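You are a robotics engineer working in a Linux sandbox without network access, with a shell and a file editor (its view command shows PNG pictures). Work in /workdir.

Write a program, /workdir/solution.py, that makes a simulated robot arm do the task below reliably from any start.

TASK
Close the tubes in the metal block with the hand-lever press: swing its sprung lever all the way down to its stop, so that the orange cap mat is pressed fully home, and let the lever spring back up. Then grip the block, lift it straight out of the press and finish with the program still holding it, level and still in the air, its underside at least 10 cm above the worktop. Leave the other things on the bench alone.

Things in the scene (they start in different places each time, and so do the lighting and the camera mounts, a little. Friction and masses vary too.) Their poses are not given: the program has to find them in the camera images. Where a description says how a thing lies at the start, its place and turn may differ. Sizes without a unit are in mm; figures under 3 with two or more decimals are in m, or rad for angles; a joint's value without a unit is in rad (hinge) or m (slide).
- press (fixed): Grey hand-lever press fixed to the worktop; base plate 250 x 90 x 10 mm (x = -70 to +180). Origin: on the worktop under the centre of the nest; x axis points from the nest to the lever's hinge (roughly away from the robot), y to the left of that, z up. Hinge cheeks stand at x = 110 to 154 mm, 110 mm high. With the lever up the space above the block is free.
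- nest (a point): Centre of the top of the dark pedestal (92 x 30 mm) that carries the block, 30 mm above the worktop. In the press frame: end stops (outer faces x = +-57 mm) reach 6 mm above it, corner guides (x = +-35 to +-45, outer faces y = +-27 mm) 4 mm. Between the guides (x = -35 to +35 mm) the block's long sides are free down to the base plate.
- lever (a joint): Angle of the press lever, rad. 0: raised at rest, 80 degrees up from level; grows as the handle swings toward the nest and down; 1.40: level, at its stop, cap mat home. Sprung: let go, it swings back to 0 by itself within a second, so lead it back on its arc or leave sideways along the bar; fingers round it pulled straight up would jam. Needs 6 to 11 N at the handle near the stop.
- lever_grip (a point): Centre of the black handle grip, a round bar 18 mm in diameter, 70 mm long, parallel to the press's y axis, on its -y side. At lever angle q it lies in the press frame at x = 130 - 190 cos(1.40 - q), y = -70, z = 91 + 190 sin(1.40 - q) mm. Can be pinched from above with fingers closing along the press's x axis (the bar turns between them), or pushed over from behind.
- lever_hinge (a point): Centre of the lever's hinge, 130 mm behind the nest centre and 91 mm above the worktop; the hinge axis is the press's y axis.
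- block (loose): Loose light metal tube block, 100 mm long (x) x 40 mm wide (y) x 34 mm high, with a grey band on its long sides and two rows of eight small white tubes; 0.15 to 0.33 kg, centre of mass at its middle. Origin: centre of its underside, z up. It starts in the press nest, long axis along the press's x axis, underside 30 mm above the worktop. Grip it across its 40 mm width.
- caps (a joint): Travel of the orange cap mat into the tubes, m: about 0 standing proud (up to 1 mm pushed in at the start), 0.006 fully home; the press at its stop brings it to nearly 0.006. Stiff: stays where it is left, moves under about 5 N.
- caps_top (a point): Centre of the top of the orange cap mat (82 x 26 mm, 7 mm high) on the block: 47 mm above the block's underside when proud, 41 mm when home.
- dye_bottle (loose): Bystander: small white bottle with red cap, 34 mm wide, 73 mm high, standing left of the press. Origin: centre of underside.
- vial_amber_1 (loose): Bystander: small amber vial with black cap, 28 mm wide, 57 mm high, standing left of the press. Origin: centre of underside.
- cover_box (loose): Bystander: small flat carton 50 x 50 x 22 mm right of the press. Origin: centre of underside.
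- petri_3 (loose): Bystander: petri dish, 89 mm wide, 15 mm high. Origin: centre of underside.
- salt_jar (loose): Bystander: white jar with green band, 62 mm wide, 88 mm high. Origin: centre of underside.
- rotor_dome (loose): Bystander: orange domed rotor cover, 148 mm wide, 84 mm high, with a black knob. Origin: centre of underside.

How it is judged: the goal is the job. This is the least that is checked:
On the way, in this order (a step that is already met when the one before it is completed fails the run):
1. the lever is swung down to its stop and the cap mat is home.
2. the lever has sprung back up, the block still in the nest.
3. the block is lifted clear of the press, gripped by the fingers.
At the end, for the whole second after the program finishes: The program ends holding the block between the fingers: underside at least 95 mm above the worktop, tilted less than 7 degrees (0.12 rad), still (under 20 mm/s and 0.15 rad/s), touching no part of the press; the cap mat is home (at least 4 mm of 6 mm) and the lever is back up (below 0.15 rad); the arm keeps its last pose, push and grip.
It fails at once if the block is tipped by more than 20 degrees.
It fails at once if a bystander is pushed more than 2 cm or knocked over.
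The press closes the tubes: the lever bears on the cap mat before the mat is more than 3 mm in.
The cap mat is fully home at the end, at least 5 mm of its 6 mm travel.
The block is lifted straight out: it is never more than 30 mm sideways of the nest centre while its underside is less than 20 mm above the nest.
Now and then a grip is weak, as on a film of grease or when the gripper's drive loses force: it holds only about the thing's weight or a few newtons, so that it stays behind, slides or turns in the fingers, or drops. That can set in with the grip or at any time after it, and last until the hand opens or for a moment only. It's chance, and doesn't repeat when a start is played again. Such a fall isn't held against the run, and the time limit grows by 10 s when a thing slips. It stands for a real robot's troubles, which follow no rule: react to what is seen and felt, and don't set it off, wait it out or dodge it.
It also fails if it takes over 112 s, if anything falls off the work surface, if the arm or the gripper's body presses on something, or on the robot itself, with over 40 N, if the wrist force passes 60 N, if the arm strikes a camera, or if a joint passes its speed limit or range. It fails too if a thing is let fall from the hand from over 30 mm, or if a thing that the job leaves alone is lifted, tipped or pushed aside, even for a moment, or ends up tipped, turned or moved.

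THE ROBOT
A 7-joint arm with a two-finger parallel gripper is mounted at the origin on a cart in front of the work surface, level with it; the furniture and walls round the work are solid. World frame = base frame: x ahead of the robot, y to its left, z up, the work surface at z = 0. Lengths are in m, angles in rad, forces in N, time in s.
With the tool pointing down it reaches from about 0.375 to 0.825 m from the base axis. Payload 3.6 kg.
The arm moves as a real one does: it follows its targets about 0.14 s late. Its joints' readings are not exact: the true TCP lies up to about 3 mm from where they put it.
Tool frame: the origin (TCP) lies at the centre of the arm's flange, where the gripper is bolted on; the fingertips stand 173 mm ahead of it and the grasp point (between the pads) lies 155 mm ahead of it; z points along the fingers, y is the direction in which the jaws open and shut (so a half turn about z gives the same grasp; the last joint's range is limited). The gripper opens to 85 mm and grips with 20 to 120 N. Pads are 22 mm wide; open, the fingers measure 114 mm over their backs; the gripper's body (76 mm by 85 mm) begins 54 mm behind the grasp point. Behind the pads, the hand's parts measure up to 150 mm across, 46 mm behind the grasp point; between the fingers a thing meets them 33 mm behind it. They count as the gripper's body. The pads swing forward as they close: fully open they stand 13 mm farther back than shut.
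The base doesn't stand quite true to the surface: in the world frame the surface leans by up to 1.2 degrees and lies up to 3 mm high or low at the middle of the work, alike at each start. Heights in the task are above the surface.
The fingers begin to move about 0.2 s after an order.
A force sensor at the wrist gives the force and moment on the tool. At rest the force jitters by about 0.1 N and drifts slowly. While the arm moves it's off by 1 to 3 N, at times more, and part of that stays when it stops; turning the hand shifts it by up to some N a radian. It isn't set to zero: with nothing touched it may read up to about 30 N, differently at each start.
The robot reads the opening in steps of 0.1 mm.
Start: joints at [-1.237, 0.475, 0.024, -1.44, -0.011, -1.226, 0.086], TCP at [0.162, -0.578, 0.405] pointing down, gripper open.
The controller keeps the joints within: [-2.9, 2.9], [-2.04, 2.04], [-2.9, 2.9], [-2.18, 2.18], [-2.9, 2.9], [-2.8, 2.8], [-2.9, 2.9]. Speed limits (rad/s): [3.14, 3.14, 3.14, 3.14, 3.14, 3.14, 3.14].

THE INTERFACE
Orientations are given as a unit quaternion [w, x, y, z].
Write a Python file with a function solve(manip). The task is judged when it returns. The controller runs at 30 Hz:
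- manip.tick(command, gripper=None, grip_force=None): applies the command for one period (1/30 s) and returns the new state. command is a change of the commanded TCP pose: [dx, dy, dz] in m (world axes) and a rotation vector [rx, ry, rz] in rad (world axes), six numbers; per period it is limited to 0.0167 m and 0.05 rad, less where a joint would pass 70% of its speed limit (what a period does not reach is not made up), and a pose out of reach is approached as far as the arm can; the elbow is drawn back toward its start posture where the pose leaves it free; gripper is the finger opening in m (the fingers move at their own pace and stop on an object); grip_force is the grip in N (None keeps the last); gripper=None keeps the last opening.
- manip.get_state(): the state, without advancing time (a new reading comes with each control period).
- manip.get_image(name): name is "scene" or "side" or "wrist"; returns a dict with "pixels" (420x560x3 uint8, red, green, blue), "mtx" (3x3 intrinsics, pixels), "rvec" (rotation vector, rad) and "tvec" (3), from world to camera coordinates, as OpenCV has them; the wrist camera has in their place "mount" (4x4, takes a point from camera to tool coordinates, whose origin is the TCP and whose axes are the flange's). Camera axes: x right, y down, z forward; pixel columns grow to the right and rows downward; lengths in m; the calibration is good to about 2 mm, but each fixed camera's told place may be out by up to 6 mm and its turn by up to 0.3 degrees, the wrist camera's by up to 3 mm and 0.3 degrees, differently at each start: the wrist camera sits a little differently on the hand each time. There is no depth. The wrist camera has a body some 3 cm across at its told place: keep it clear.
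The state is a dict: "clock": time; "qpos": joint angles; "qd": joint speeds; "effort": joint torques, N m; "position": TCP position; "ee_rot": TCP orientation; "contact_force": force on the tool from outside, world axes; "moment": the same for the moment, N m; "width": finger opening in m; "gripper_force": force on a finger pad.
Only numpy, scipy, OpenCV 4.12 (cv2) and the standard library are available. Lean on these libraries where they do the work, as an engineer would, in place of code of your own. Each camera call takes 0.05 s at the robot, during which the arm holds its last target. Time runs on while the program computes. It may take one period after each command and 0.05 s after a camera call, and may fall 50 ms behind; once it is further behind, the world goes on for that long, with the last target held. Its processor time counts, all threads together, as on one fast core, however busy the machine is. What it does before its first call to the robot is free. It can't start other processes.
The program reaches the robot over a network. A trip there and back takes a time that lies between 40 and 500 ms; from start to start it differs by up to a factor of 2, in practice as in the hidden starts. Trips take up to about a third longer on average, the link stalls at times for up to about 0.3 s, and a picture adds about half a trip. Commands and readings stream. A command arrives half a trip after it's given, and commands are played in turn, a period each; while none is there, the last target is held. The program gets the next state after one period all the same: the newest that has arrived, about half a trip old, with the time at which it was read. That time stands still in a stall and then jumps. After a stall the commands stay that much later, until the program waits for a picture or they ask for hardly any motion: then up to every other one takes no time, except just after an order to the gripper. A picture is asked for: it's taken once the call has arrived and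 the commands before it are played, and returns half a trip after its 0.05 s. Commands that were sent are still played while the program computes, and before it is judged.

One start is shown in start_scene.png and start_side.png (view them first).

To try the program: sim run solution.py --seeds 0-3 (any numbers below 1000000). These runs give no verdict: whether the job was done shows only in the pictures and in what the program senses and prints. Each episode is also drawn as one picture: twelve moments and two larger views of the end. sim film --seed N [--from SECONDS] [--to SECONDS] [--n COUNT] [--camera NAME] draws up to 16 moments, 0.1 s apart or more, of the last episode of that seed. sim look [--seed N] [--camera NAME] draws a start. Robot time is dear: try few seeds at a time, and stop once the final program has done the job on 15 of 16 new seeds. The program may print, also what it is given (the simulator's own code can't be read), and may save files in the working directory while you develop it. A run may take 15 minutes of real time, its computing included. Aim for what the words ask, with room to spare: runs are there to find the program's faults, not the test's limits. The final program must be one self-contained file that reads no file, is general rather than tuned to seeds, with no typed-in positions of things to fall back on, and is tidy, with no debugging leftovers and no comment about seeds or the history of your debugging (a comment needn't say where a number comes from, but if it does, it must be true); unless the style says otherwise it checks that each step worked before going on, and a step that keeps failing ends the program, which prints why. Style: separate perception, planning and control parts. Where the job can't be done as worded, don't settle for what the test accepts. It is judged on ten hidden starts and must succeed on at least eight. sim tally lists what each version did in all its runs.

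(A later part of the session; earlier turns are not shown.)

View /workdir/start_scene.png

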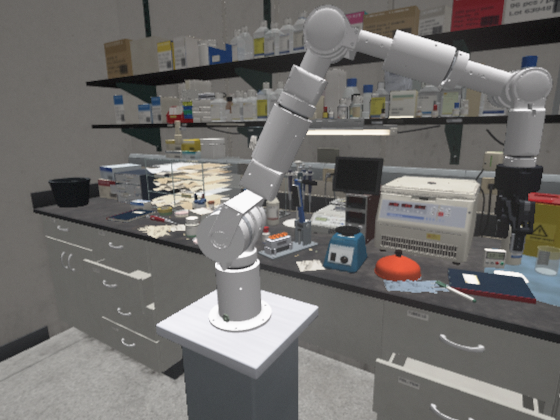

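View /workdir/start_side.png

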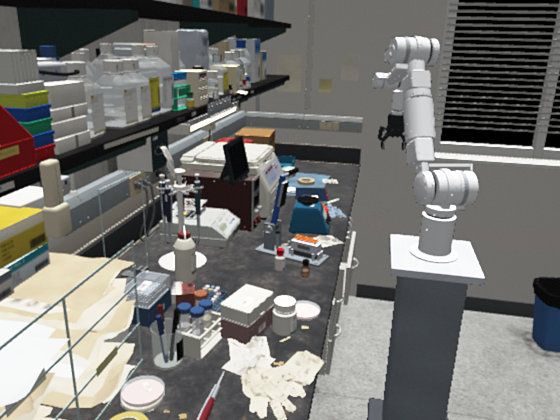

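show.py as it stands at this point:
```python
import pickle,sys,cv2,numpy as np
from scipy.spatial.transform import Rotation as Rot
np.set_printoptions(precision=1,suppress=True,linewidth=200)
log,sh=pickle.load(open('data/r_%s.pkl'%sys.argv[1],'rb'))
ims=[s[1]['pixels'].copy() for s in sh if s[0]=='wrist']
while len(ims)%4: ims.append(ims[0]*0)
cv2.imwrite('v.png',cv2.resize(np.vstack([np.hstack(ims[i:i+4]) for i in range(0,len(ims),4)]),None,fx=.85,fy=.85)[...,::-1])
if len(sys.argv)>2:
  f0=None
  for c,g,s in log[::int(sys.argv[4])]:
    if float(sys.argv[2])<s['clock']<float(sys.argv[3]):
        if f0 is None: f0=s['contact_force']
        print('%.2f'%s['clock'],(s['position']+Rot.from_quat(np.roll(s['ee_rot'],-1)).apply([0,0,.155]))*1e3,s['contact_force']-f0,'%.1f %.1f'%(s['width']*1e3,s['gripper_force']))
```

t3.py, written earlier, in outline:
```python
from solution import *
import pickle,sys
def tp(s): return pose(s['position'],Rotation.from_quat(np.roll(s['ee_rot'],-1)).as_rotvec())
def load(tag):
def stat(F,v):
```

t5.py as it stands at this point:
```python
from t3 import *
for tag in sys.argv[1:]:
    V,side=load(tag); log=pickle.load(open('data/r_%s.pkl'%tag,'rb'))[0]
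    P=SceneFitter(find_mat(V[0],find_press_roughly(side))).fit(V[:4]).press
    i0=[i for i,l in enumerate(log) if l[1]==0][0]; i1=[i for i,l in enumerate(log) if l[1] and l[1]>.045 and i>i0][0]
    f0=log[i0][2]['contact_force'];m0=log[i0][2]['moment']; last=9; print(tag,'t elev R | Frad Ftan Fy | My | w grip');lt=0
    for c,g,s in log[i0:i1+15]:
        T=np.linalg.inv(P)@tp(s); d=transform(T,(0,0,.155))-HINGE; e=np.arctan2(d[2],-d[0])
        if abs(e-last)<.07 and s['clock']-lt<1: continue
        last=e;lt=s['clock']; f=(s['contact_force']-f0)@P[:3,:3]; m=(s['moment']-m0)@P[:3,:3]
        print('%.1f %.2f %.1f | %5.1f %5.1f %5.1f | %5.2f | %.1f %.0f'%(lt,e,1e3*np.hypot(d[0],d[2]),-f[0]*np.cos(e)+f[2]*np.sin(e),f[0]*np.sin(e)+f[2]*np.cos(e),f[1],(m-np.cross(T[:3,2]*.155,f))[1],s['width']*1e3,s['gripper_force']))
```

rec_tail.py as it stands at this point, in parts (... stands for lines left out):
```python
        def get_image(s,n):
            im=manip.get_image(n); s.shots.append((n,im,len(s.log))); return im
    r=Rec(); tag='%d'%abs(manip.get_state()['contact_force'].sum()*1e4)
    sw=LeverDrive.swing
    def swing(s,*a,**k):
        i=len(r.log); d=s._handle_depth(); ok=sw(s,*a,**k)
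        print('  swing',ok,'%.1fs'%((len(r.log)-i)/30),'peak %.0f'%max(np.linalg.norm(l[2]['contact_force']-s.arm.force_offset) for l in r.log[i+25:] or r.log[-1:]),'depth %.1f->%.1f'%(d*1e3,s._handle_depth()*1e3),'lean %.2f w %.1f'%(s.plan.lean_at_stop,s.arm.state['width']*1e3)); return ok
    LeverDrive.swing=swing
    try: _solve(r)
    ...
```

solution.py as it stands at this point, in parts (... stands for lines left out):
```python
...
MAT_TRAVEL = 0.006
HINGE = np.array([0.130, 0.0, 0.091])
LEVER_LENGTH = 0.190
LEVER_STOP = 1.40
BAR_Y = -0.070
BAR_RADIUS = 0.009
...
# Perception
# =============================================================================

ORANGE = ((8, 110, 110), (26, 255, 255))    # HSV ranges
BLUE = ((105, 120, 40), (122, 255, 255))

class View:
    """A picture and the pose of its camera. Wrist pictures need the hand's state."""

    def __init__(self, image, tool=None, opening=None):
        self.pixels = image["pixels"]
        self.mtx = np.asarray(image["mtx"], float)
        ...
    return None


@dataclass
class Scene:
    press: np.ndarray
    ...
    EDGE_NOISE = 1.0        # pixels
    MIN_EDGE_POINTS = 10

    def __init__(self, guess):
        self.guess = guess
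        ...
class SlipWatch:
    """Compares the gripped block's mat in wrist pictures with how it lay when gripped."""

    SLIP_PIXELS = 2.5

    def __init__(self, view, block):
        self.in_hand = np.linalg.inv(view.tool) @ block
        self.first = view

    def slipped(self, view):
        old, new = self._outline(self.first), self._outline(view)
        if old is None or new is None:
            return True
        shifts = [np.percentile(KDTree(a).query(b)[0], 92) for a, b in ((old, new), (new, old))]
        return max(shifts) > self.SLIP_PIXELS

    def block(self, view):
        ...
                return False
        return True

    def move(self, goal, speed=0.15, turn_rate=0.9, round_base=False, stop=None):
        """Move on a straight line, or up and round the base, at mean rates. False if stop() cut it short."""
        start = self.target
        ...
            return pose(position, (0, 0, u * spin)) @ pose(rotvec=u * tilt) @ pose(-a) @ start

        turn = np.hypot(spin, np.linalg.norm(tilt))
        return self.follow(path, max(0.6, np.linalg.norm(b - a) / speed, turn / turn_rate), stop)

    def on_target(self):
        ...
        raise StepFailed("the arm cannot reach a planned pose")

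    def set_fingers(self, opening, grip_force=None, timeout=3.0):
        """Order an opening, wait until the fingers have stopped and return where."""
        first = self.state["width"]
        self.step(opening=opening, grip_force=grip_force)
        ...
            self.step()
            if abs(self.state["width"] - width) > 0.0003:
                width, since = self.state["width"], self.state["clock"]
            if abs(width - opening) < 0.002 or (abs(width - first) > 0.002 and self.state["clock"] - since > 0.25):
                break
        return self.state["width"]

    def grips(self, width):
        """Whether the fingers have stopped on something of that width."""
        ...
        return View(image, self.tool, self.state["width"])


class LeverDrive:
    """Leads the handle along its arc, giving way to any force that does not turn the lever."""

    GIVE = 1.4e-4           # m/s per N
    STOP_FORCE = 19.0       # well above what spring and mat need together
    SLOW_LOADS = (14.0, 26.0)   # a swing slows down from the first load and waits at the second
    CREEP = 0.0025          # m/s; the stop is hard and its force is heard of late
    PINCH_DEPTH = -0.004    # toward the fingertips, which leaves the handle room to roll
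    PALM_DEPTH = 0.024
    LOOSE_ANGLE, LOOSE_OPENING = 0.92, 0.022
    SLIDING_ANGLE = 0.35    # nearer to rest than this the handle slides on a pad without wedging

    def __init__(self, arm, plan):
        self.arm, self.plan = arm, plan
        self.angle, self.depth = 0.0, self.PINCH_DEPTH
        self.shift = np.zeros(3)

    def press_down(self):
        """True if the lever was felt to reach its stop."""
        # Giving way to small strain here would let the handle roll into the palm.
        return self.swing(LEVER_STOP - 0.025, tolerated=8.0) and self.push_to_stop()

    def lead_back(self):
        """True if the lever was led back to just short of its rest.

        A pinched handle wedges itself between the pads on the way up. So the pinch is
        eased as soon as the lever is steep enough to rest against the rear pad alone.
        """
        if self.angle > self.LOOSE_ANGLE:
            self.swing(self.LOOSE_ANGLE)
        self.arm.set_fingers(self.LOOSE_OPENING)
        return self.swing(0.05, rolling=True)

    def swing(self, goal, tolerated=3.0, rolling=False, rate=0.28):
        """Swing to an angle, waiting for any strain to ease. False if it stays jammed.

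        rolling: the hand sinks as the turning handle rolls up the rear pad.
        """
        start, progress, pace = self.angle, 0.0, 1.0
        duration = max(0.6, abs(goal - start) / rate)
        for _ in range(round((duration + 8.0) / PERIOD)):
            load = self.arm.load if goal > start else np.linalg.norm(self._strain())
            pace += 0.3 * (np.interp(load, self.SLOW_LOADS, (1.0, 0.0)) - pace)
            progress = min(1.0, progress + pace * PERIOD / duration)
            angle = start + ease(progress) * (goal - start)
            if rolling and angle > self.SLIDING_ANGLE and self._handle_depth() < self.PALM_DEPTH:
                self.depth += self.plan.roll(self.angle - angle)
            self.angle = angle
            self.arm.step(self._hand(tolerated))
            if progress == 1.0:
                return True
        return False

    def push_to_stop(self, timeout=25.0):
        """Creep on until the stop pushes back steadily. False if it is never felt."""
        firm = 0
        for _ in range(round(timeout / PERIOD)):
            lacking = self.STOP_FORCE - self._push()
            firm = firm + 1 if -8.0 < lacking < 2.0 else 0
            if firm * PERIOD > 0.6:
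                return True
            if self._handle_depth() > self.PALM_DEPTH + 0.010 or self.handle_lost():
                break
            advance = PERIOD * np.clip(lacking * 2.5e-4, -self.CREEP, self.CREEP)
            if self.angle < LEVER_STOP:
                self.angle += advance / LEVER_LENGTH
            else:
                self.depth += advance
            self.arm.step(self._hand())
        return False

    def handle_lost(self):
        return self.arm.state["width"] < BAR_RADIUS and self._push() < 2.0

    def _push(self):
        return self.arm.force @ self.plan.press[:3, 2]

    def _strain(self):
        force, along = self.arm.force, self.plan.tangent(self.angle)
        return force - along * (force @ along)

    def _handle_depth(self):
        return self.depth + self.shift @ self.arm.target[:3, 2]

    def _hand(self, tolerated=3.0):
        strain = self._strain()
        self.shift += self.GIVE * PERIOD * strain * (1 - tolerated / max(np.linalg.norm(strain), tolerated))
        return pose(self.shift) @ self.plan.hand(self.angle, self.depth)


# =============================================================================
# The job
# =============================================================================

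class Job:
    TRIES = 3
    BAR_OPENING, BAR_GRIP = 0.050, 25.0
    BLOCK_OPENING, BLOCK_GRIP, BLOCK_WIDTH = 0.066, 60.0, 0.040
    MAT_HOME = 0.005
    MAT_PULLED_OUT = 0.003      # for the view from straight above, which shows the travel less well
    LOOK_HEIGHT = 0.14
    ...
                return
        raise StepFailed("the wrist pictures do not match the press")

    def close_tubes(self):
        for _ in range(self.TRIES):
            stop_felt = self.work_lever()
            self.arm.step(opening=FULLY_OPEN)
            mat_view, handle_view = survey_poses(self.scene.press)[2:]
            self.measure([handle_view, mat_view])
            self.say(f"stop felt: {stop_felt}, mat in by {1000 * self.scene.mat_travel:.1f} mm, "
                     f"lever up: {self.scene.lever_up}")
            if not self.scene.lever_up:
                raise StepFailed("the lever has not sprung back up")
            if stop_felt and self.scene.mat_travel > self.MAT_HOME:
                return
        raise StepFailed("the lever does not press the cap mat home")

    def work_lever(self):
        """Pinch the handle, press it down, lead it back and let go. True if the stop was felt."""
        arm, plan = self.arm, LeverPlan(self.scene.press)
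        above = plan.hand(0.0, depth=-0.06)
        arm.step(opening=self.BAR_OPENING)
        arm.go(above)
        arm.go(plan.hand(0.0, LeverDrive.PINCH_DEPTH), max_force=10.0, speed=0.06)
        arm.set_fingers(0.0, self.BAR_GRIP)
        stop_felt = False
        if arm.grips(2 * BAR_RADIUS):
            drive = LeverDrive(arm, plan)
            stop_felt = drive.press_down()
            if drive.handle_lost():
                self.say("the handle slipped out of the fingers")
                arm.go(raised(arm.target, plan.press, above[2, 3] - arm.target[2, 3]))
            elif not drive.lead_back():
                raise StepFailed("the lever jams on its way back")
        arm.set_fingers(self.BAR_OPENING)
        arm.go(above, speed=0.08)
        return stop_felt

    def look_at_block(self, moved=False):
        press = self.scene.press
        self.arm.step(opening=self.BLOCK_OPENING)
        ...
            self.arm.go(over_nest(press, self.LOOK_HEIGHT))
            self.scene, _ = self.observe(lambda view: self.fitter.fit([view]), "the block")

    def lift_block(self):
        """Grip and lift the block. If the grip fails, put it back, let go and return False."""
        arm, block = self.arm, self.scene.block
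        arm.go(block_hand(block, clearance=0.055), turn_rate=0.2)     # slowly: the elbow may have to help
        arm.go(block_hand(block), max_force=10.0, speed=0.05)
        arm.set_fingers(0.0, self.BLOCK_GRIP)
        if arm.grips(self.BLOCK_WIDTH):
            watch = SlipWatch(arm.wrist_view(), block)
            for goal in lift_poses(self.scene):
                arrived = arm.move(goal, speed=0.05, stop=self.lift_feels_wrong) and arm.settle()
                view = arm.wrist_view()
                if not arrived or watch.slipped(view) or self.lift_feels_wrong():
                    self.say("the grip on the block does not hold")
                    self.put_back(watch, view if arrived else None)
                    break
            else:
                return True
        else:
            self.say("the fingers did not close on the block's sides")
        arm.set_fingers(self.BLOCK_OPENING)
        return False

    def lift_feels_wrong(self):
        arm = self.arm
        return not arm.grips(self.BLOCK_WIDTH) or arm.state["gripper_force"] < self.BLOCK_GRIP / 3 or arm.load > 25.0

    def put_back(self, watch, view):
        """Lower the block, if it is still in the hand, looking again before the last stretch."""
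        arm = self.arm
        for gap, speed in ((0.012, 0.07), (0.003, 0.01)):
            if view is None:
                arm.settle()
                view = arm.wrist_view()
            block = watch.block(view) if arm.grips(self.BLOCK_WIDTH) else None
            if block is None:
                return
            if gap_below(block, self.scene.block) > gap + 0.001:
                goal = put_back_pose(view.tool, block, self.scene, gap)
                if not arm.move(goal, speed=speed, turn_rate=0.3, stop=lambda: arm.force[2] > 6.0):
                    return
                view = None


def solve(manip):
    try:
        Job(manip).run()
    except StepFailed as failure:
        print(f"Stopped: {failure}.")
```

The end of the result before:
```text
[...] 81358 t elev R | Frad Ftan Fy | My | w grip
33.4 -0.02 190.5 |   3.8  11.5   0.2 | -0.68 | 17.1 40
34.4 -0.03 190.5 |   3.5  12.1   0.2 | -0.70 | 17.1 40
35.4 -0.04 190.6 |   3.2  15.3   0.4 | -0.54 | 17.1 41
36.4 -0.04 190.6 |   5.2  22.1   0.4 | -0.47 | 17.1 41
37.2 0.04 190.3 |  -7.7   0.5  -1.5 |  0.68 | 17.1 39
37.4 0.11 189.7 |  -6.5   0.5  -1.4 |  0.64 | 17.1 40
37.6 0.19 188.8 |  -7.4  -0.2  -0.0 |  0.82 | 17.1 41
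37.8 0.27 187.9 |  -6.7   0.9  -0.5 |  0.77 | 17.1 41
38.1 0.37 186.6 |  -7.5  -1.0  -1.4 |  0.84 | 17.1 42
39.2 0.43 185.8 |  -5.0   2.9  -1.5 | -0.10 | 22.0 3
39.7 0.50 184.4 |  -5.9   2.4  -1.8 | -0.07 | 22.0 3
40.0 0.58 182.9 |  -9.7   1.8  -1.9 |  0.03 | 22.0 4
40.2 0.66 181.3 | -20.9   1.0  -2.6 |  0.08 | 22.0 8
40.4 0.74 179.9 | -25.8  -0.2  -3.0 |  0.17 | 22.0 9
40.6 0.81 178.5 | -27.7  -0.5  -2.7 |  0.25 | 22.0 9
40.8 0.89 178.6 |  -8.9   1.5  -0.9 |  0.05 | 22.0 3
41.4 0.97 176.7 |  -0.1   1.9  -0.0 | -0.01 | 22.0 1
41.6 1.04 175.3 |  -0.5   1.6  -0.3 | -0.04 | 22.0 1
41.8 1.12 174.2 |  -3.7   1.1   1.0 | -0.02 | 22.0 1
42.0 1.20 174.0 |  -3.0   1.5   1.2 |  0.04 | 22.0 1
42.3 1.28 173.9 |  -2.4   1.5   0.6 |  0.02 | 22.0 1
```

```bash
cd /workdir; python3 show.py 64933 60 91 10; cat > t6.py <<'E'
from t3 import *
V,_=load(sys.argv[1])
for a,b in zip(V[7:],V[8:]):
    o,n=SlipWatch._outline(a),SlipWatch._outline(b)
    if o is not None and n is not None: print(b.tool[2,3].round(3),b.opening,[np.percentile(KDTree(x).query(y)[0],92) for x,y in((o,n),(n,o))],len(o),len(n))
E
python3 t6.py 64933
```

View /workdir/v.png

```text
60.23 [489.5 337.5  46.3] [0. 0. 0.] 66.0 0.0
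60.52 [489.3 337.3  46.1] [ 0.2 -0.  -0.4] 44.1 0.0
60.90 [489.9 337.8  46.4] [0.6 0.5 2.4] 39.3 62.8
61.68 [489.8 337.7  46.4] [0.5 0.2 0.5] 39.3 62.7
62.02 [489.1 337.3  46.4] [ 0.2  0.4 -2.8] 39.3 62.2
62.28 [488.4 336.5  51.7] [ 0.  -0.1 -3.1] 39.3 62.1
63.19 [489.9 337.5  58.5] [-0.1  0.  -3.1] 39.0 66.8
63.48 [489.9 337.5  58.5] [-0.  -0.2 -2.9] 39.0 66.8
63.84 [490.2 337.7  64.6] [ 0.3  0.2 -3.7] 39.0 66.8
64.20 [490.4 337.6  84.5] [ 0.5 -0.  -4.2] 39.0 66.8
64.50 [490.4 337.7 106.3] [-0.4  0.5 -3.3] 39.0 66.8
64.88 [491.  337.2 130.6] [ 0.2  0.4 -3.2] 39.0 66.8
65.20 [491.4 336.7 140.8] [ 0.2 -0.  -2.8] 39.0 66.8
66.00 [491.3 336.9 141.4] [-0.2 -0.1 -3.1] 39.0 66.8
66.34 [493.6 338.7 140.6] [ 0.2 -0.3 -3. ] 39.0 66.8
66.68 [491.6 337.7 112.9] [ 0.2 -0.2 -3.1] 39.0 66.8
67.02 [491.  338.1  79.3] [-0.2  0.6 -3.2] 39.0 66.8
67.34 [490.8 338.5  63.4] [-0.1 -0.  -3.1] 39.0 66.8
68.14 [490.8 338.7  62.7] [-0.2 -0.  -3.2] 39.0 66.8
68.53 [491.2 338.3  62.1] [ 0.1  0.2 -2.8] 39.0 66.8
68.81 [490.8 338.5  58.8] [-0.2  0.2 -2.9] 39.0 66.8
69.18 [490.7 338.6  54.3] [ 0.3 -0.2 -3.2] 39.0 66.8
69.53 [490.9 338.6  54. ] [ 0.3 -0.1  0.1] 59.5 0.0
69.79 [490.8 338.6  53.9] [ 0.3  0.2 -0. ] 66.0 0.0
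70.16 [488.5 336.8  56.7] [-0.3 -0.1 -0.7] 66.0 0.0
70.53 [489.9 337.  104.8] [-0.6  0.  -0.3] 66.0 0.0
70.82 [490.2 336.1 134.5] [ 0.  -0.2  0.3] 66.0 0.0
71.67 [489.9 336.  137.4] [ 0.   0.2 -0.1] 66.0 0.0
72.01 [489.9 336.1 137.4] [0.1 0.3 0.1] 66.0 0.0
72.34 [492.2 337.3 123.1] [ 0.7 -1.2  0.2] 66.0 0.0
72.70 [491.7 336.6 103.2] [-0.2  0.3 -0. ] 66.0 0.0
72.99 [491.6 336.5 102.7] [0.1 0.  0. ] 66.0 0.0
73.36 [491.6 336.5  97.7] [-0.4 -0.1 -0.2] 66.0 0.0
73.67 [491.3 336.2  78.9] [-0.4  0.4 -0.7] 66.0 0.0
74.02 [490.5 336.2  56.3] [ 0.7  0.1 -0. ] 66.0 0.0
74.37 [490.3 336.4  47.8] [ 0.1  0.3 -0.2] 66.0 0.0
74.69 [490.3 336.4  47.6] [ 0.   0.1 -0. ] 66.0 0.0
75.02 [491.  336.8  47.8] [-0.2  1.9 -0.6] 39.1 61.6
75.28 [490.9 336.9  47.8] [0.2 1.  7. ] 39.1 62.6
76.14 [490.9 336.9  47.8] [0.4 0.8 6.1] 39.1 62.6
76.53 [490.1 336.2  47.8] [ 0.8  0.5 -0.3] 39.1 61.8
76.81 [489.3 335.7  55.8] [ 0.1  0.7 -5. ] 39.0 67.9
77.66 [490.3 336.4  59.5] [-0.  -0.1 -2.9] 39.0 67.4
78.00 [490.4 336.4  59.6] [-0.1  0.1 -2.9] 39.0 67.4
78.28 [491.5 337.   59.3] [-0.  -0.  -2.9] 39.0 67.4
78.62 [491.6 337.6  54.2] [ 0.2  0.1 -3.2] 39.0 67.4
79.01 [491.9 337.9  53.8] [ 0.  -0.1 -0.2] 66.0 0.0
79.33 [491.9 337.9  53.7] [-0.1 -0.1 -0.3] 66.0 0.0
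79.62 [490.3 336.8  68.7] [-0.2 -0.  -0.8] 66.0 0.0
80.01 [490.4 336.6 122.7] [ 0.5 -0.6 -0.4] 66.0 0.0
80.34 [490.2 336.1 136.7] [ 0.3  0.  -0.2] 66.0 0.0
81.22 [490.2 336.4 137.2] [ 0.4 -0.1 -0.2] 66.0 0.0
81.57 [492.7 338.  132. ] [-0.   0.5 -0. ] 66.0 0.0
81.90 [493.  338.  107.9] [0.1 0.1 0. ] 66.0 0.0
82.19 [493.1 338.  103.1] [ 0.1 -0.1 -0.1] 66.0 0.0
82.58 [493.  338.  102.3] [ 0.1 -0.  -0. ] 66.0 0.0
82.89 [492.8 337.8  89.4] [-0.1  0.1  0.4] 66.0 0.0
83.25 [492.4 337.5  64.6] [-0.4  0.2  0. ] 66.0 0.0
83.53 [491.6 337.9  50.3] [-0.1  0.1 -0.6] 66.0 0.0
83.91 [491.5 338.   48. ] [ 0.1  0.  -0.2] 66.0 0.0
84.22 [491.5 338.   47.9] [-0.1 -0.   0.1] 60.2 0.0
84.53 [491.5 337.9  48.1] [-1.2 -0.3  7.6] 39.1 62.7
85.39 [491.5 337.9  48.1] [-0.8  0.3  6.3] 39.1 62.7
85.73 [491.5 337.9  48.1] [-0.4  0.4  6. ] 39.1 62.6
86.02 [489.  336.2  51.4] [-0.4 -0.3 -3.1] 39.1 61.4
86.88 [491.6 338.   59.8] [-0.4  0.1 -3.2] 39.1 61.4
87.17 [491.6 338.   59.9] [-0.1 -0.  -3.1] 39.1 61.4
87.61 [491.5 337.9  63.8] [-0.3  0.5 -3.2] 39.1 61.4
87.94 [491.8 337.9  80.6] [-0.4 -0.1 -3.2] 39.1 61.4
88.27 [492.  337.7 103.8] [-0.1 -0.5 -2.8] 39.1 61.4
88.60 [492.6 337.  126.5] [-0.1  0.3 -3.2] 39.1 61.4
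88.94 [493.1 336.5 139.9] [-0.4 -0.2 -2.4] 39.1 61.4
0.213 0.039015 [np.float64(0.0), np.float64(0.0)] 553 553
0.296 0.039015 [np.float64(5.0), np.float64(5.0)] 553 557
0.218 0.039015 [np.float64(1.0), np.float64(1.0)] 557 556
0.292 0.066015 [np.float64(61.0), np.float64(104.0)] 556 401
0.203 0.03915 [np.float64(104.0), np.float64(64.0)] 401 556
0.214 0.039015 [np.float64(3.0), np.float64(3.0)] 556 557
0.292 0.066015 [np.float64(60.0), np.float64(103.00485425454472)] 557 400
0.203 0.03915 [np.float64(103.00660162149413), np.float64(62.0)] 400 562
0.215 0.03915 [np.float64(0.0), np.float64(0.12000000000000455)] 562 561
0.296 0.03915 [np.float64(1.0), np.float64(1.0)] 561 564
```

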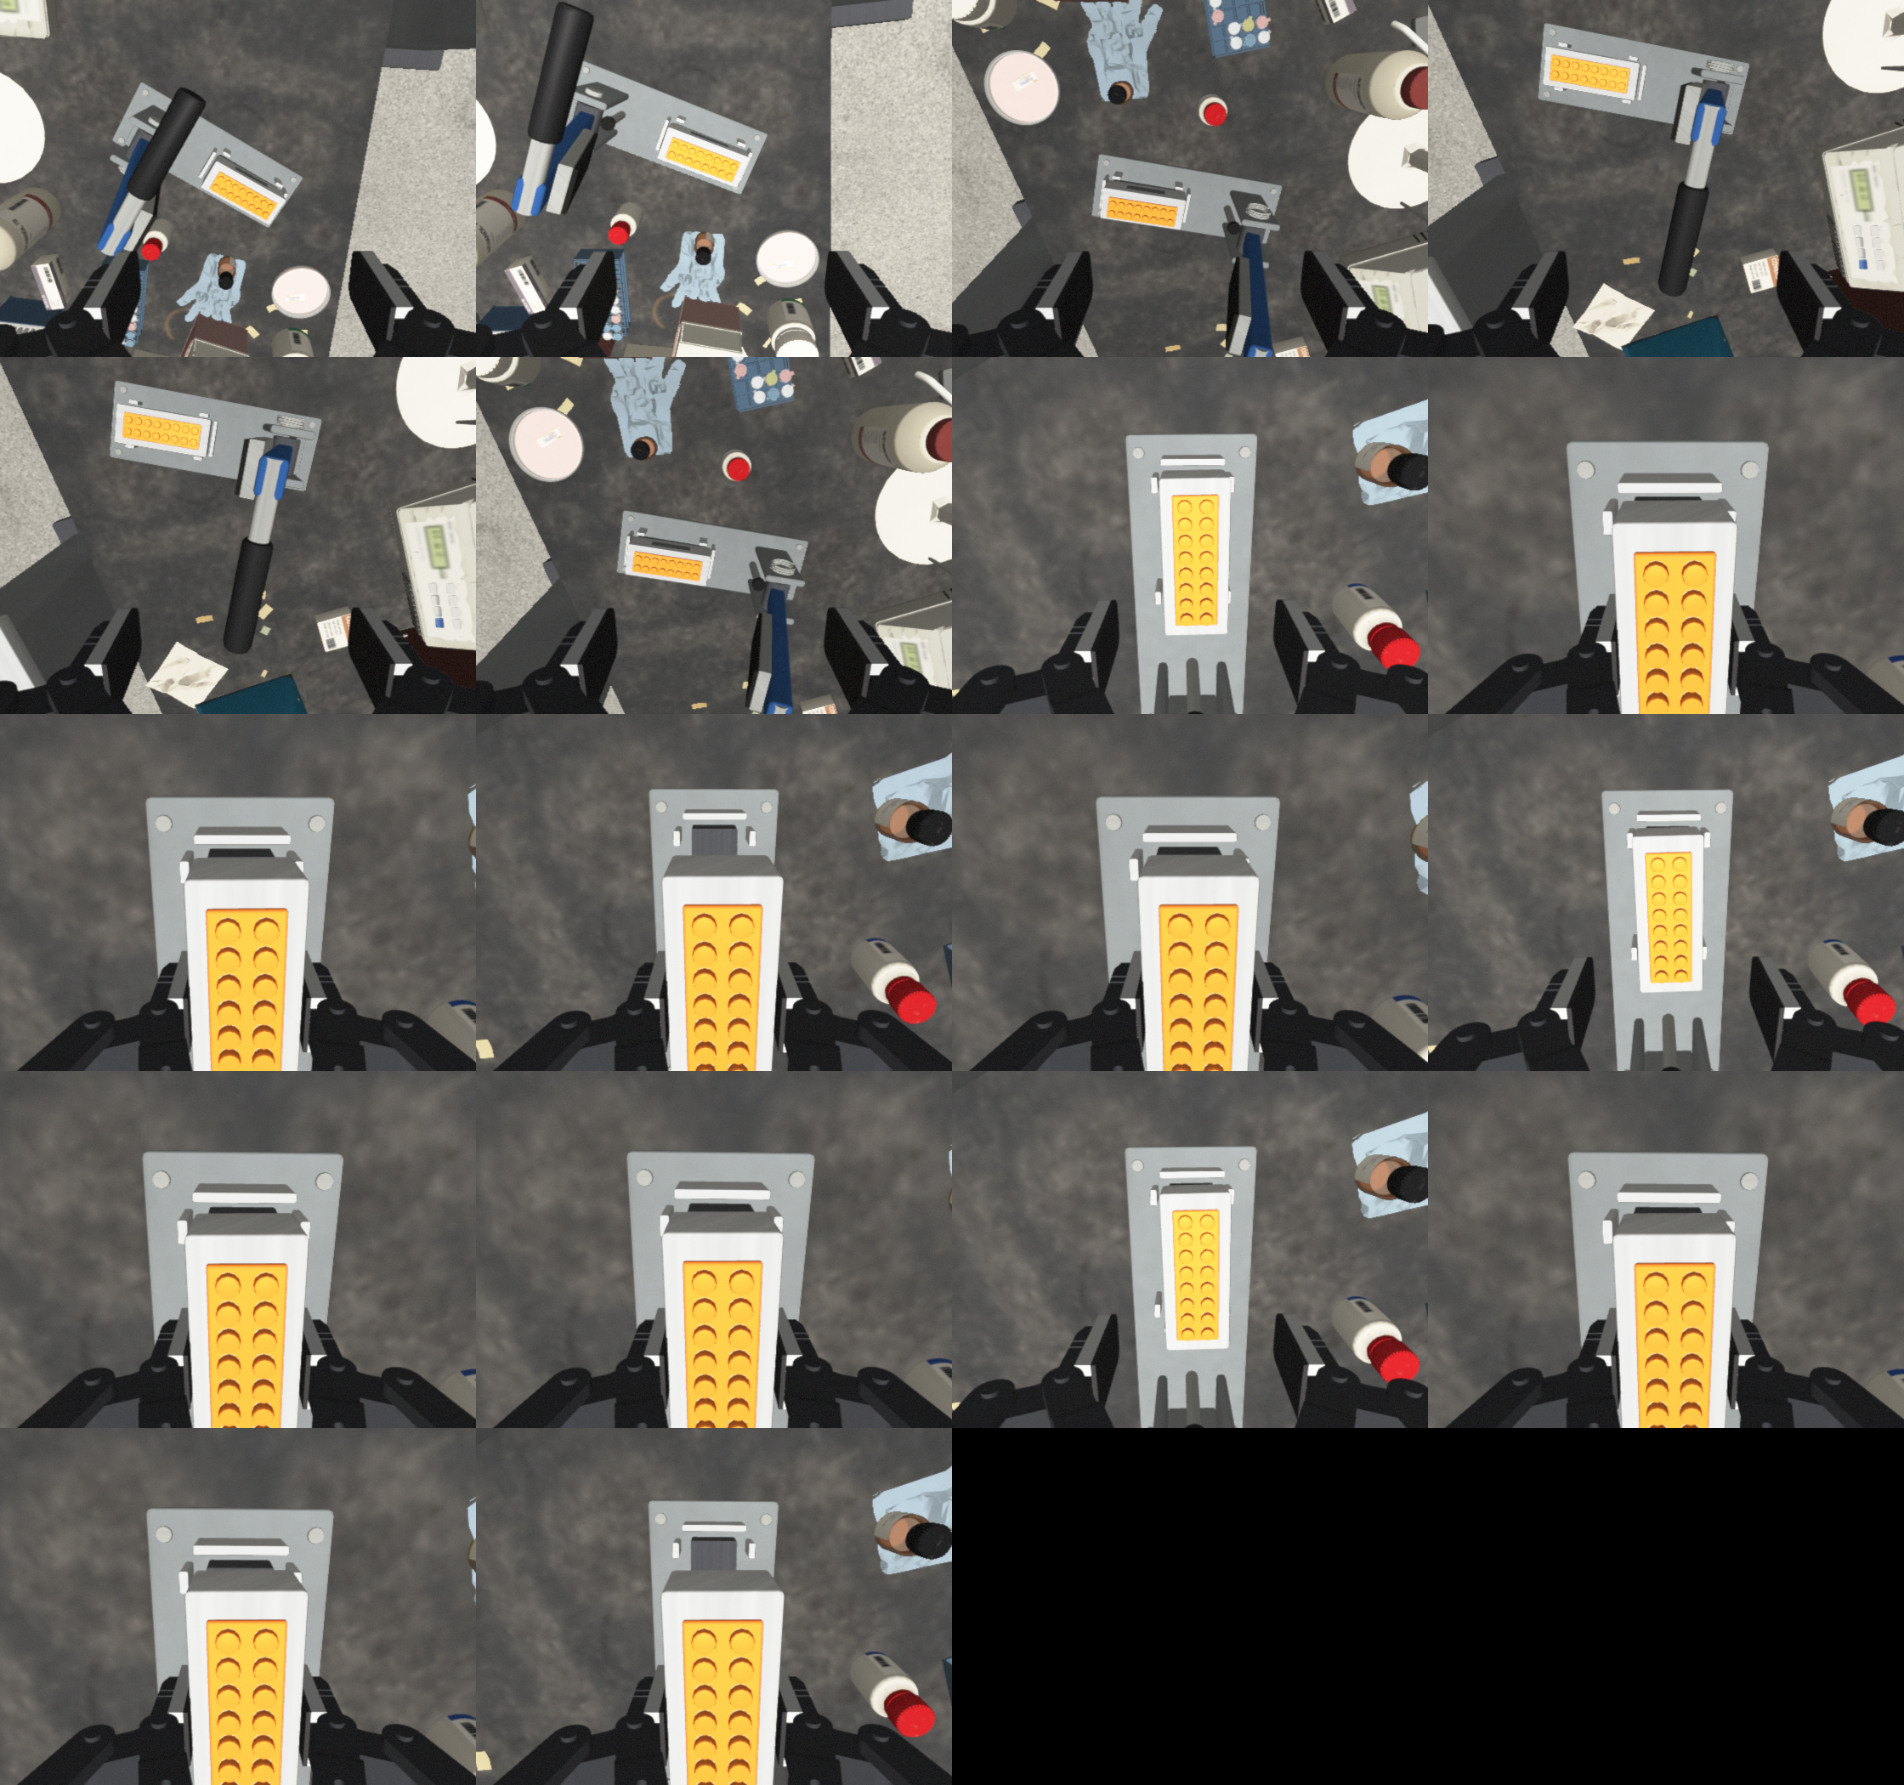

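```bash
cd /workdir; python3 - <<'E'
s=open('solution.py').read()
def rep(a,b):
    global s
    assert s.count(a)==1,a
    s=s.replace(a,b)
def cut(a,b,new):
    global s
    i=s.index(a); j=s.index(b,i); s=s[:i]+new+s[j:]
rep("ORANGE = ((8, 110, 110), (26, 255, 255))    # HSV ranges","ORANGE = ((8, 105, 110), (32, 255, 255))    # HSV ranges; in strong light the mat looks yellow")
rep("LEVER_STOP = ","LEVER_WIDTH = 0.020\nLEVER_STOP = ")
rep('''@dataclass''','''def handle_depth(view):
    """How far the held handle lies behind the grasp point, from how wide the lever's tip looks."""
    outline = max(view.blobs(BLUE, 2000), key=len, default=None)
    if outline is None:
        return None
    rays = view.rays(outline) @ view.tool[:3, :3]
    across, along = (rays[:, :2] / rays[:, 2:]).T
    distance = LEVER_WIDTH / np.ptp(across[along < along.min() + 0.15])
    camera_ahead = transform(np.linalg.inv(view.tool), view.camera[:3, 3])[2]
    depth = GRASP_AHEAD - (camera_ahead + distance + BAR_RADIUS)
    return depth if -0.02 < depth < 0.06 and abs(along.min()) < 0.35 else None


@dataclass''')
cut("class LeverDrive","    def _push(self)",'''class LeverDrive:
    """Leads the handle along its arc, giving way to any force that does not turn the lever.

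    A pinched handle rolls up the pads as the lever turns, and wedges on the way back. So it
    is pinched only on the lower arc; on the upper arc its spring rests it against the rear pad.
    """

    PINCH_FROM, PINCH_UNTIL = 0.80, 0.92    # lever angles, going down and coming back
    PINCH_FORCE = 25.0
    LOOSE_OPENING = 0.020
    START_DEPTH = -0.008    # near the fingertips, which leaves the handle room to roll
    PAD_END = 0.019         # the depth at which the handle rolls off the pads
    SLIDING_ANGLE = 0.35    # nearer to rest than this the handle slides on a pad without wedging
    STOP_FORCE = 19.0       # well above what spring and mat need together
    CREEP = 0.003           # m/s; the stop is hard and its force is heard of late
    GIVE = 1.4e-4           # m/s per N of strain
    SLOW_LOADS = (12.0, 22.0)   # a swing slows down from the first load and waits at the second

    def __init__(self, arm, plan):
        self.arm, self.plan = arm, plan
        self.angle, self.depth = 0.0, self.START_DEPTH
        self.shift = np.zeros(3)

    def press_down(self):
        """With the fingers round the handle, press the lever down. True if its stop was felt."""
        self.arm.set_fingers(self.LOOSE_OPENING, self.PINCH_FORCE)
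        if not self._swing(self.PINCH_FROM):
            return False
        self.arm.set_fingers(0.0)
        return self._pinched() and self._swing(LEVER_STOP - 0.025) and self._push_to_stop()

    def lead_back(self):
        """Lead the lever to just short of its rest. False if the handle is not in the hand."""
        if self.angle > self.PINCH_UNTIL:
            self._swing(self.PINCH_UNTIL)
        if not self._loosen(self.LOOSE_OPENING):
            return False
        on_pads = self.depth + self.plan.roll(self.angle - self.SLIDING_ANGLE) < self.PAD_END
        if not on_pads:     # let it settle in the palm, rather than hook over a pad's edge on the way
            self._loosen(2 * self.LOOSE_OPENING)
        if not self._swing(0.05, rolling=on_pads, rate=0.28 if on_pads else 0.2):
            raise StepFailed("the lever jams on its way back")
        return True

    def _loosen(self, opening):
        """Ease the fingers and take up the arc from where the handle is then seen."""
        self.arm.set_fingers(opening)
        depth = handle_depth(self.arm.wrist_view())
        if depth is None:
            return self.arm.load > 3.0      # unseen, but its spring may still be felt
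        bar = transform(self.arm.target, (0, 0, GRASP_AHEAD - depth))
        x, _, z = transform(np.linalg.inv(self.plan.press), bar) - HINGE
        self.angle, self.depth = LEVER_STOP - np.arctan2(z, -x), depth
        self.shift = bar - transform(self.plan.press, bar_centre(self.angle))
        self.arm.move(self._hand(), turn_rate=0.2, shortest=PERIOD)
        return True

    def _swing(self, goal, rolling=False, rate=0.3):
        """Swing to an angle, waiting for any strain to ease. False if it stays jammed.

        rolling: the hand sinks as the turning handle rolls up the rear pad.
        """
        start, progress, pace = self.angle, 0.0, 1.0
        duration = max(0.6, abs(goal - start) / rate)
        for _ in range(round((duration + 8.0) / PERIOD)):
            load = self.arm.load if goal > start else np.linalg.norm(self._strain())
            pace += 0.3 * (np.interp(load, self.SLOW_LOADS, (1.0, 0.0)) - pace)
            progress = min(1.0, progress + pace * PERIOD / duration)
            angle = start + ease(progress) * (goal - start)
            if rolling and angle > self.SLIDING_ANGLE:
                self.depth += self.plan.roll(self.angle - angle)
            self.angle = angle
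            self.arm.step(self._hand())
            if progress == 1.0:
                return True
        return False

    def _push_to_stop(self, timeout=15.0):
        """Creep on until the stop pushes back steadily. False if the handle slips instead."""
        firm = 0
        for _ in range(round(timeout / PERIOD)):
            lacking = self.STOP_FORCE - self.arm.force @ self.plan.tangent(self.angle)
            firm = firm + 1 if lacking < 2.0 else 0
            if firm * PERIOD > 0.6:
                return True
            if self.depth > self.PAD_END or not self._pinched():
                break
            advance = PERIOD * self.CREEP * np.clip(lacking / 9.0, -1.0, 1.0)
            if self.angle < LEVER_STOP:
                self.angle += advance / LEVER_LENGTH
            else:
                self.depth += advance
            self.arm.step(self._hand())
        return False

    def _pinched(self):
        return self.arm.grips(2 * BAR_RADIUS)

''')
cut("    def _push(self)","    def _strain","")
cut("    def _handle_depth","    def _hand(self","")
rep("round_base=False, stop=None):","shortest=0.6, round_base=False, stop=None):")
rep("max(0.6, np.linalg.norm(b - a)","max(shortest, np.linalg.norm(b - a)")
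rep('''            if abs(width - opening) < 0.002 or (abs(width - first) > 0.002 and self.state["clock"] - since > 0.25):
                break
        return self.state["width"]
''','''            if abs(width - opening) < 0.001 or (abs(width - first) > 0.001 and self.state["clock"] - since > 0.25):
                break
''')
rep("Order an opening, wait until the fingers have stopped and return where.","Order an opening and wait until the fingers are there or have stopped on something.")
rep("BAR_OPENING, BAR_GRIP = 0.050, 25.0","BAR_OPENING = 0.050")
cut("    def close_tubes","    def look_at_block",'''    def close_tubes(self):
        for _ in range(self.TRIES):
            if not self.work_lever():
                self.say("the lever did not reach its stop")
                continue
            self.arm.step(opening=FULLY_OPEN)
            mat_view, handle_view = survey_poses(self.scene.press)[2:]
            self.measure([handle_view, mat_view])
            if not self.scene.lever_up:
                raise StepFailed("the lever has not sprung back up")
            self.say(f"lever pressed to its stop and back up, mat in by {1000 * self.scene.mat_travel:.1f} mm")
            if self.scene.mat_travel > self.MAT_HOME:
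                return
        raise StepFailed("the lever does not press the cap mat home")

    def work_lever(self):
        """Take the handle, press it down, lead it back and let go. True if the stop was felt."""
        arm, plan = self.arm, LeverPlan(self.scene.press)
        drive, above = LeverDrive(arm, plan), plan.hand(0.0, depth=-0.06)
        arm.step(opening=self.BAR_OPENING)
        arm.go(above)
        arm.go(plan.hand(0.0, drive.depth), max_force=10.0, speed=0.06)
        stop_felt = drive.press_down()
        led_back = drive.lead_back()
        arm.set_fingers(self.BAR_OPENING)
        if not led_back:
            self.say("the handle slipped out of the fingers")
            arm.go(raised(arm.target, plan.press, above[2, 3] - arm.target[2, 3]), max_force=12.0, speed=0.04)
        arm.go(above, speed=0.08)
        return stop_felt

''')
cut("    def lift_block","    def put_back(self",'''    def lift_block(self):
        """Grip and lift the block. If the grip fails, put it back, let go and return False."""
        arm, block = self.arm, self.scene.block
        arm.go(block_hand(block, clearance=0.055), turn_rate=0.2)     # slowly: the elbow may have to help
        arm.go(block_hand(block), max_force=10.0, speed=0.05)
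        arm.set_fingers(0.0, self.BLOCK_GRIP)
        if arm.grips(self.BLOCK_WIDTH):
            watch = SlipWatch(arm.wrist_view(), block)
            trial, hold = lift_poses(self.scene)
            view = self.lift_to(trial)
            if view and not watch.slipped(watch.first, view):
                view = self.lift_to(hold)
                if view and self.held_well(watch, view):
                    return True
            self.say("the grip on the block does not hold")
            self.put_back(watch, view)
        else:
            self.say("the fingers did not close on the block's sides")
        arm.set_fingers(self.BLOCK_OPENING)
        return False

    def lift_to(self, goal):
        """A wrist picture from the goal, or None if the lift felt wrong on the way."""
        if self.arm.move(goal, speed=0.05, stop=self.lift_feels_wrong):
            self.arm.settle()
            view = self.arm.wrist_view()
            if not self.lift_feels_wrong():
                return view
        return None

    def lift_feels_wrong(self):
        arm = self.arm
        return not arm.grips(self.BLOCK_WIDTH) or arm.state["gripper_force"] < self.BLOCK_GRIP / 3 or arm.load > 25.0

    def held_well(self, watch, view):
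        """Whether the block hangs high, level and still. A small slip that has stopped is accepted."""
        block = watch.block(view)
        if block is None:
            return False
        in_press = np.linalg.inv(self.scene.press) @ block
        if in_press[2, 3] < HOLD_HEIGHT - 0.008 or in_press[2, 2] < np.cos(0.04):
            return False
        if not watch.slipped(watch.first, view):
            return True
        self.say("the block has slid a little in the fingers")
        return not watch.slipped(view, self.arm.wrist_view(), pixels=1.2) and not self.lift_feels_wrong()

''')
cut("    SLIP_PIXELS","    def __init__","")
rep('''    def slipped(self, view):
        old, new = self._outline(self.first), self._outline(view)''','''    def slipped(self, before, after, pixels=2.5):
        old, new = self._outline(before), self._outline(after)''')
rep("self.SLIP_PIXELS","pixels")
open('solution.py','w').write(s)
t=open('rec_tail.py').read().replace("LeverDrive.swing","LeverDrive._swing").replace("s._handle_depth()","s.depth").replace("r.log[i+25:]","r.log[i+18:]");open('rec_tail.py','w').write(t)
E
cat solution.py rec_tail.py > dev.py; sim run dev.py --seeds 7,17,25; python3 t5.py 124277; python3 show.py 124277
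```

View /workdir/v.png

```text
seed 7: ran (61.93 s, 0.12 s of it while the program computed)
  peaks (forces smoothed over 0.04 s; joint_speed as a share of its limit): {'wrist_N': 25.14, 'joint_speed': 0.41}
  printed:
    [ 17.7 s] press at [ 0.487  0.337 -0.002], turned -0.47 rad
      swing True 2.7s peak 4 depth -8.0->-8.0 lean 0.00 w 20.0
      swing True 1.9s peak 9 depth -8.0->-8.0 lean 0.00 w 17.0
      swing True 1.6s peak 10 depth 2.0->2.0 lean 0.00 w 17.0
      swing True 3.0s peak 9 depth 10.0->14.8 lean 0.00 w 20.0
    [ 45.3 s] lever pressed to its stop and back up, mat in by 6.1 mm
    [ 60.3 s] done: holding the block above the press
    rec 64933 qmax [1.241 0.693 0.459 1.875 0.259 1.605 2.347]
seed 17: ran (69.13 s, 0.19 s of it while the program computed)
  peaks (forces smoothed over 0.04 s; joint_speed as a share of its limit): {'wrist_N': 28.64, 'joint_speed': 0.44}
  printed:
    [ 18.5 s] press at [ 0.418  0.114 -0.   ], turned -0.38 rad
      swing True 2.7s peak 4 depth -8.0->-8.0 lean 0.30 w 20.0
      swing True 1.9s peak 9 depth -8.0->-8.0 lean 0.30 w 17.0
      swing True 1.6s peak 25 depth 4.5->4.5 lean 0.30 w 17.0
      swing True 3.6s peak 6 depth 38.1->38.1 lean 0.30 w 40.0
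    [ 50.7 s] lever pressed to its stop and back up, mat in by 5.6 mm
    [ 67.4 s] done: holding the block above the press
    rec 124277 qmax [1.241 0.499 0.238 2.073 0.223 1.408 2.483]
seed 25: ran (62.96 s, 0.13 s of it while the program computed)
  peaks (forces smoothed over 0.04 s; joint_speed as a share of its limit): {'wrist_N': 29.73, 'joint_speed': 0.47}
  printed:
    [ 16.5 s] press at [ 0.515  0.07  -0.003], turned 0.14 rad
      swing True 2.7s peak 4 depth -8.0->-8.0 lean 0.00 w 20.0
      swing True 1.9s peak 9 depth -8.0->-8.0 lean 0.00 w 17.0
      swing True 1.6s peak 13 depth 3.8->3.8 lean 0.00 w 17.0
      swing True 3.0s peak 13 depth 12.1->16.9 lean 0.00 w 20.0
    [ 45.7 s] lever pressed to its stop and back up, mat in by 5.6 mm
    [ 61.3 s] done: holding the block above the press
    rec 81358 qmax [1.241 0.558 0.435 1.964 0.241 1.483 2.883]
seed 7 drawn, picture: /workdir/pics/film_27_7.png
seed 17 drawn, picture: /workdir/pics/film_27_17.png
seed 25 drawn, picture: /workdir/pics/film_27_25.png
3 run
124277 t elev R | Frad Ftan Fy | My | w grip
25.2 0.73 194.2 |   0.0   0.0   0.0 |  0.00 | 20.0 1
25.6 0.66 193.0 |   0.4  -0.4   0.6 | -0.12 | 20.0 1
26.6 0.64 192.1 |  -5.8  -0.6   4.0 | -0.22 | 17.0 30
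27.4 0.54 191.2 |   2.6   2.7   2.0 | -0.76 | 17.0 31
27.6 0.44 190.6 |   3.5   4.4   1.7 | -0.66 | 17.0 32
27.8 0.37 190.3 |   4.4   3.6   0.1 | -0.74 | 17.0 33
27.9 0.30 190.1 |   4.7   3.2   0.4 | -0.60 | 17.0 33
28.1 0.22 190.0 |   5.9   5.8  -0.3 | -0.52 | 17.0 34
28.3 0.14 190.2 |   5.9   5.3  -0.1 | -0.56 | 17.0 35
28.8 0.07 190.4 |   5.5   5.6  -0.4 | -0.67 | 17.0 35
29.8 0.05 190.4 |   5.2   5.9  -0.5 | -0.65 | 17.0 36
30.8 0.04 190.5 |   4.6   8.1  -0.3 | -0.54 | 17.0 36
31.8 0.02 190.6 |   4.9   8.3  -0.3 | -0.72 | 17.0 36
32.8 0.01 190.6 |   4.5   8.3  -0.1 | -0.66 | 17.0 36
33.9 -0.01 190.7 |   3.0   8.6   0.2 | -0.66 | 17.0 36
34.9 -0.01 190.8 |   0.9  20.8   1.4 | -0.57 | 17.0 38
35.9 -0.01 190.8 |   2.7  13.8   0.6 | -0.57 | 17.0 37
36.2 0.06 190.8 |  -4.9  -0.7   4.0 |  0.37 | 17.0 36
36.4 0.14 190.7 |  -4.3  -0.6   4.1 |  0.40 | 17.0 37
36.6 0.23 190.3 |  -3.0  -1.6   2.0 |  0.34 | 17.0 38
36.8 0.31 189.8 |  -3.3  -2.8   3.4 |  0.26 | 17.0 39
37.0 0.38 189.2 |  -2.7  -3.7   2.0 |  0.43 | 17.0 39
38.2 0.46 187.1 |   0.2  -0.5  -0.8 | -0.15 | 20.0 2
39.9 0.46 187.0 |  -0.7  -0.9   2.1 | -0.04 | 40.0 0
40.9 0.47 185.7 |  -2.3  -2.0   2.2 | -0.00 | 40.0 0
41.5 0.58 181.6 |  -1.6  -2.6   0.5 | -0.01 | 40.0 0
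41.8 0.66 178.7 |  -1.3  -2.1   0.9 |  0.03 | 40.0 0
42.1 0.75 175.5 |  -0.6  -2.3   1.3 | -0.01 | 40.0 0
42.3 0.83 173.7 |  -1.5  -2.2   1.0 |  0.13 | 40.0 0
42.5 0.90 171.5 |  -1.1  -2.8   1.3 |  0.04 | 40.0 0
42.8 0.97 168.7 |  -0.7  -2.9   0.7 | -0.00 | 40.0 0
43.0 1.05 166.4 |  -0.8  -2.3   0.8 |  0.10 | 40.0 0
43.3 1.13 164.7 |  -1.7  -2.9   0.5 |  0.09 | 40.0 0
43.6 1.20 163.2 |  -1.3  -3.1   0.4 |  0.02 | 40.0 0
```

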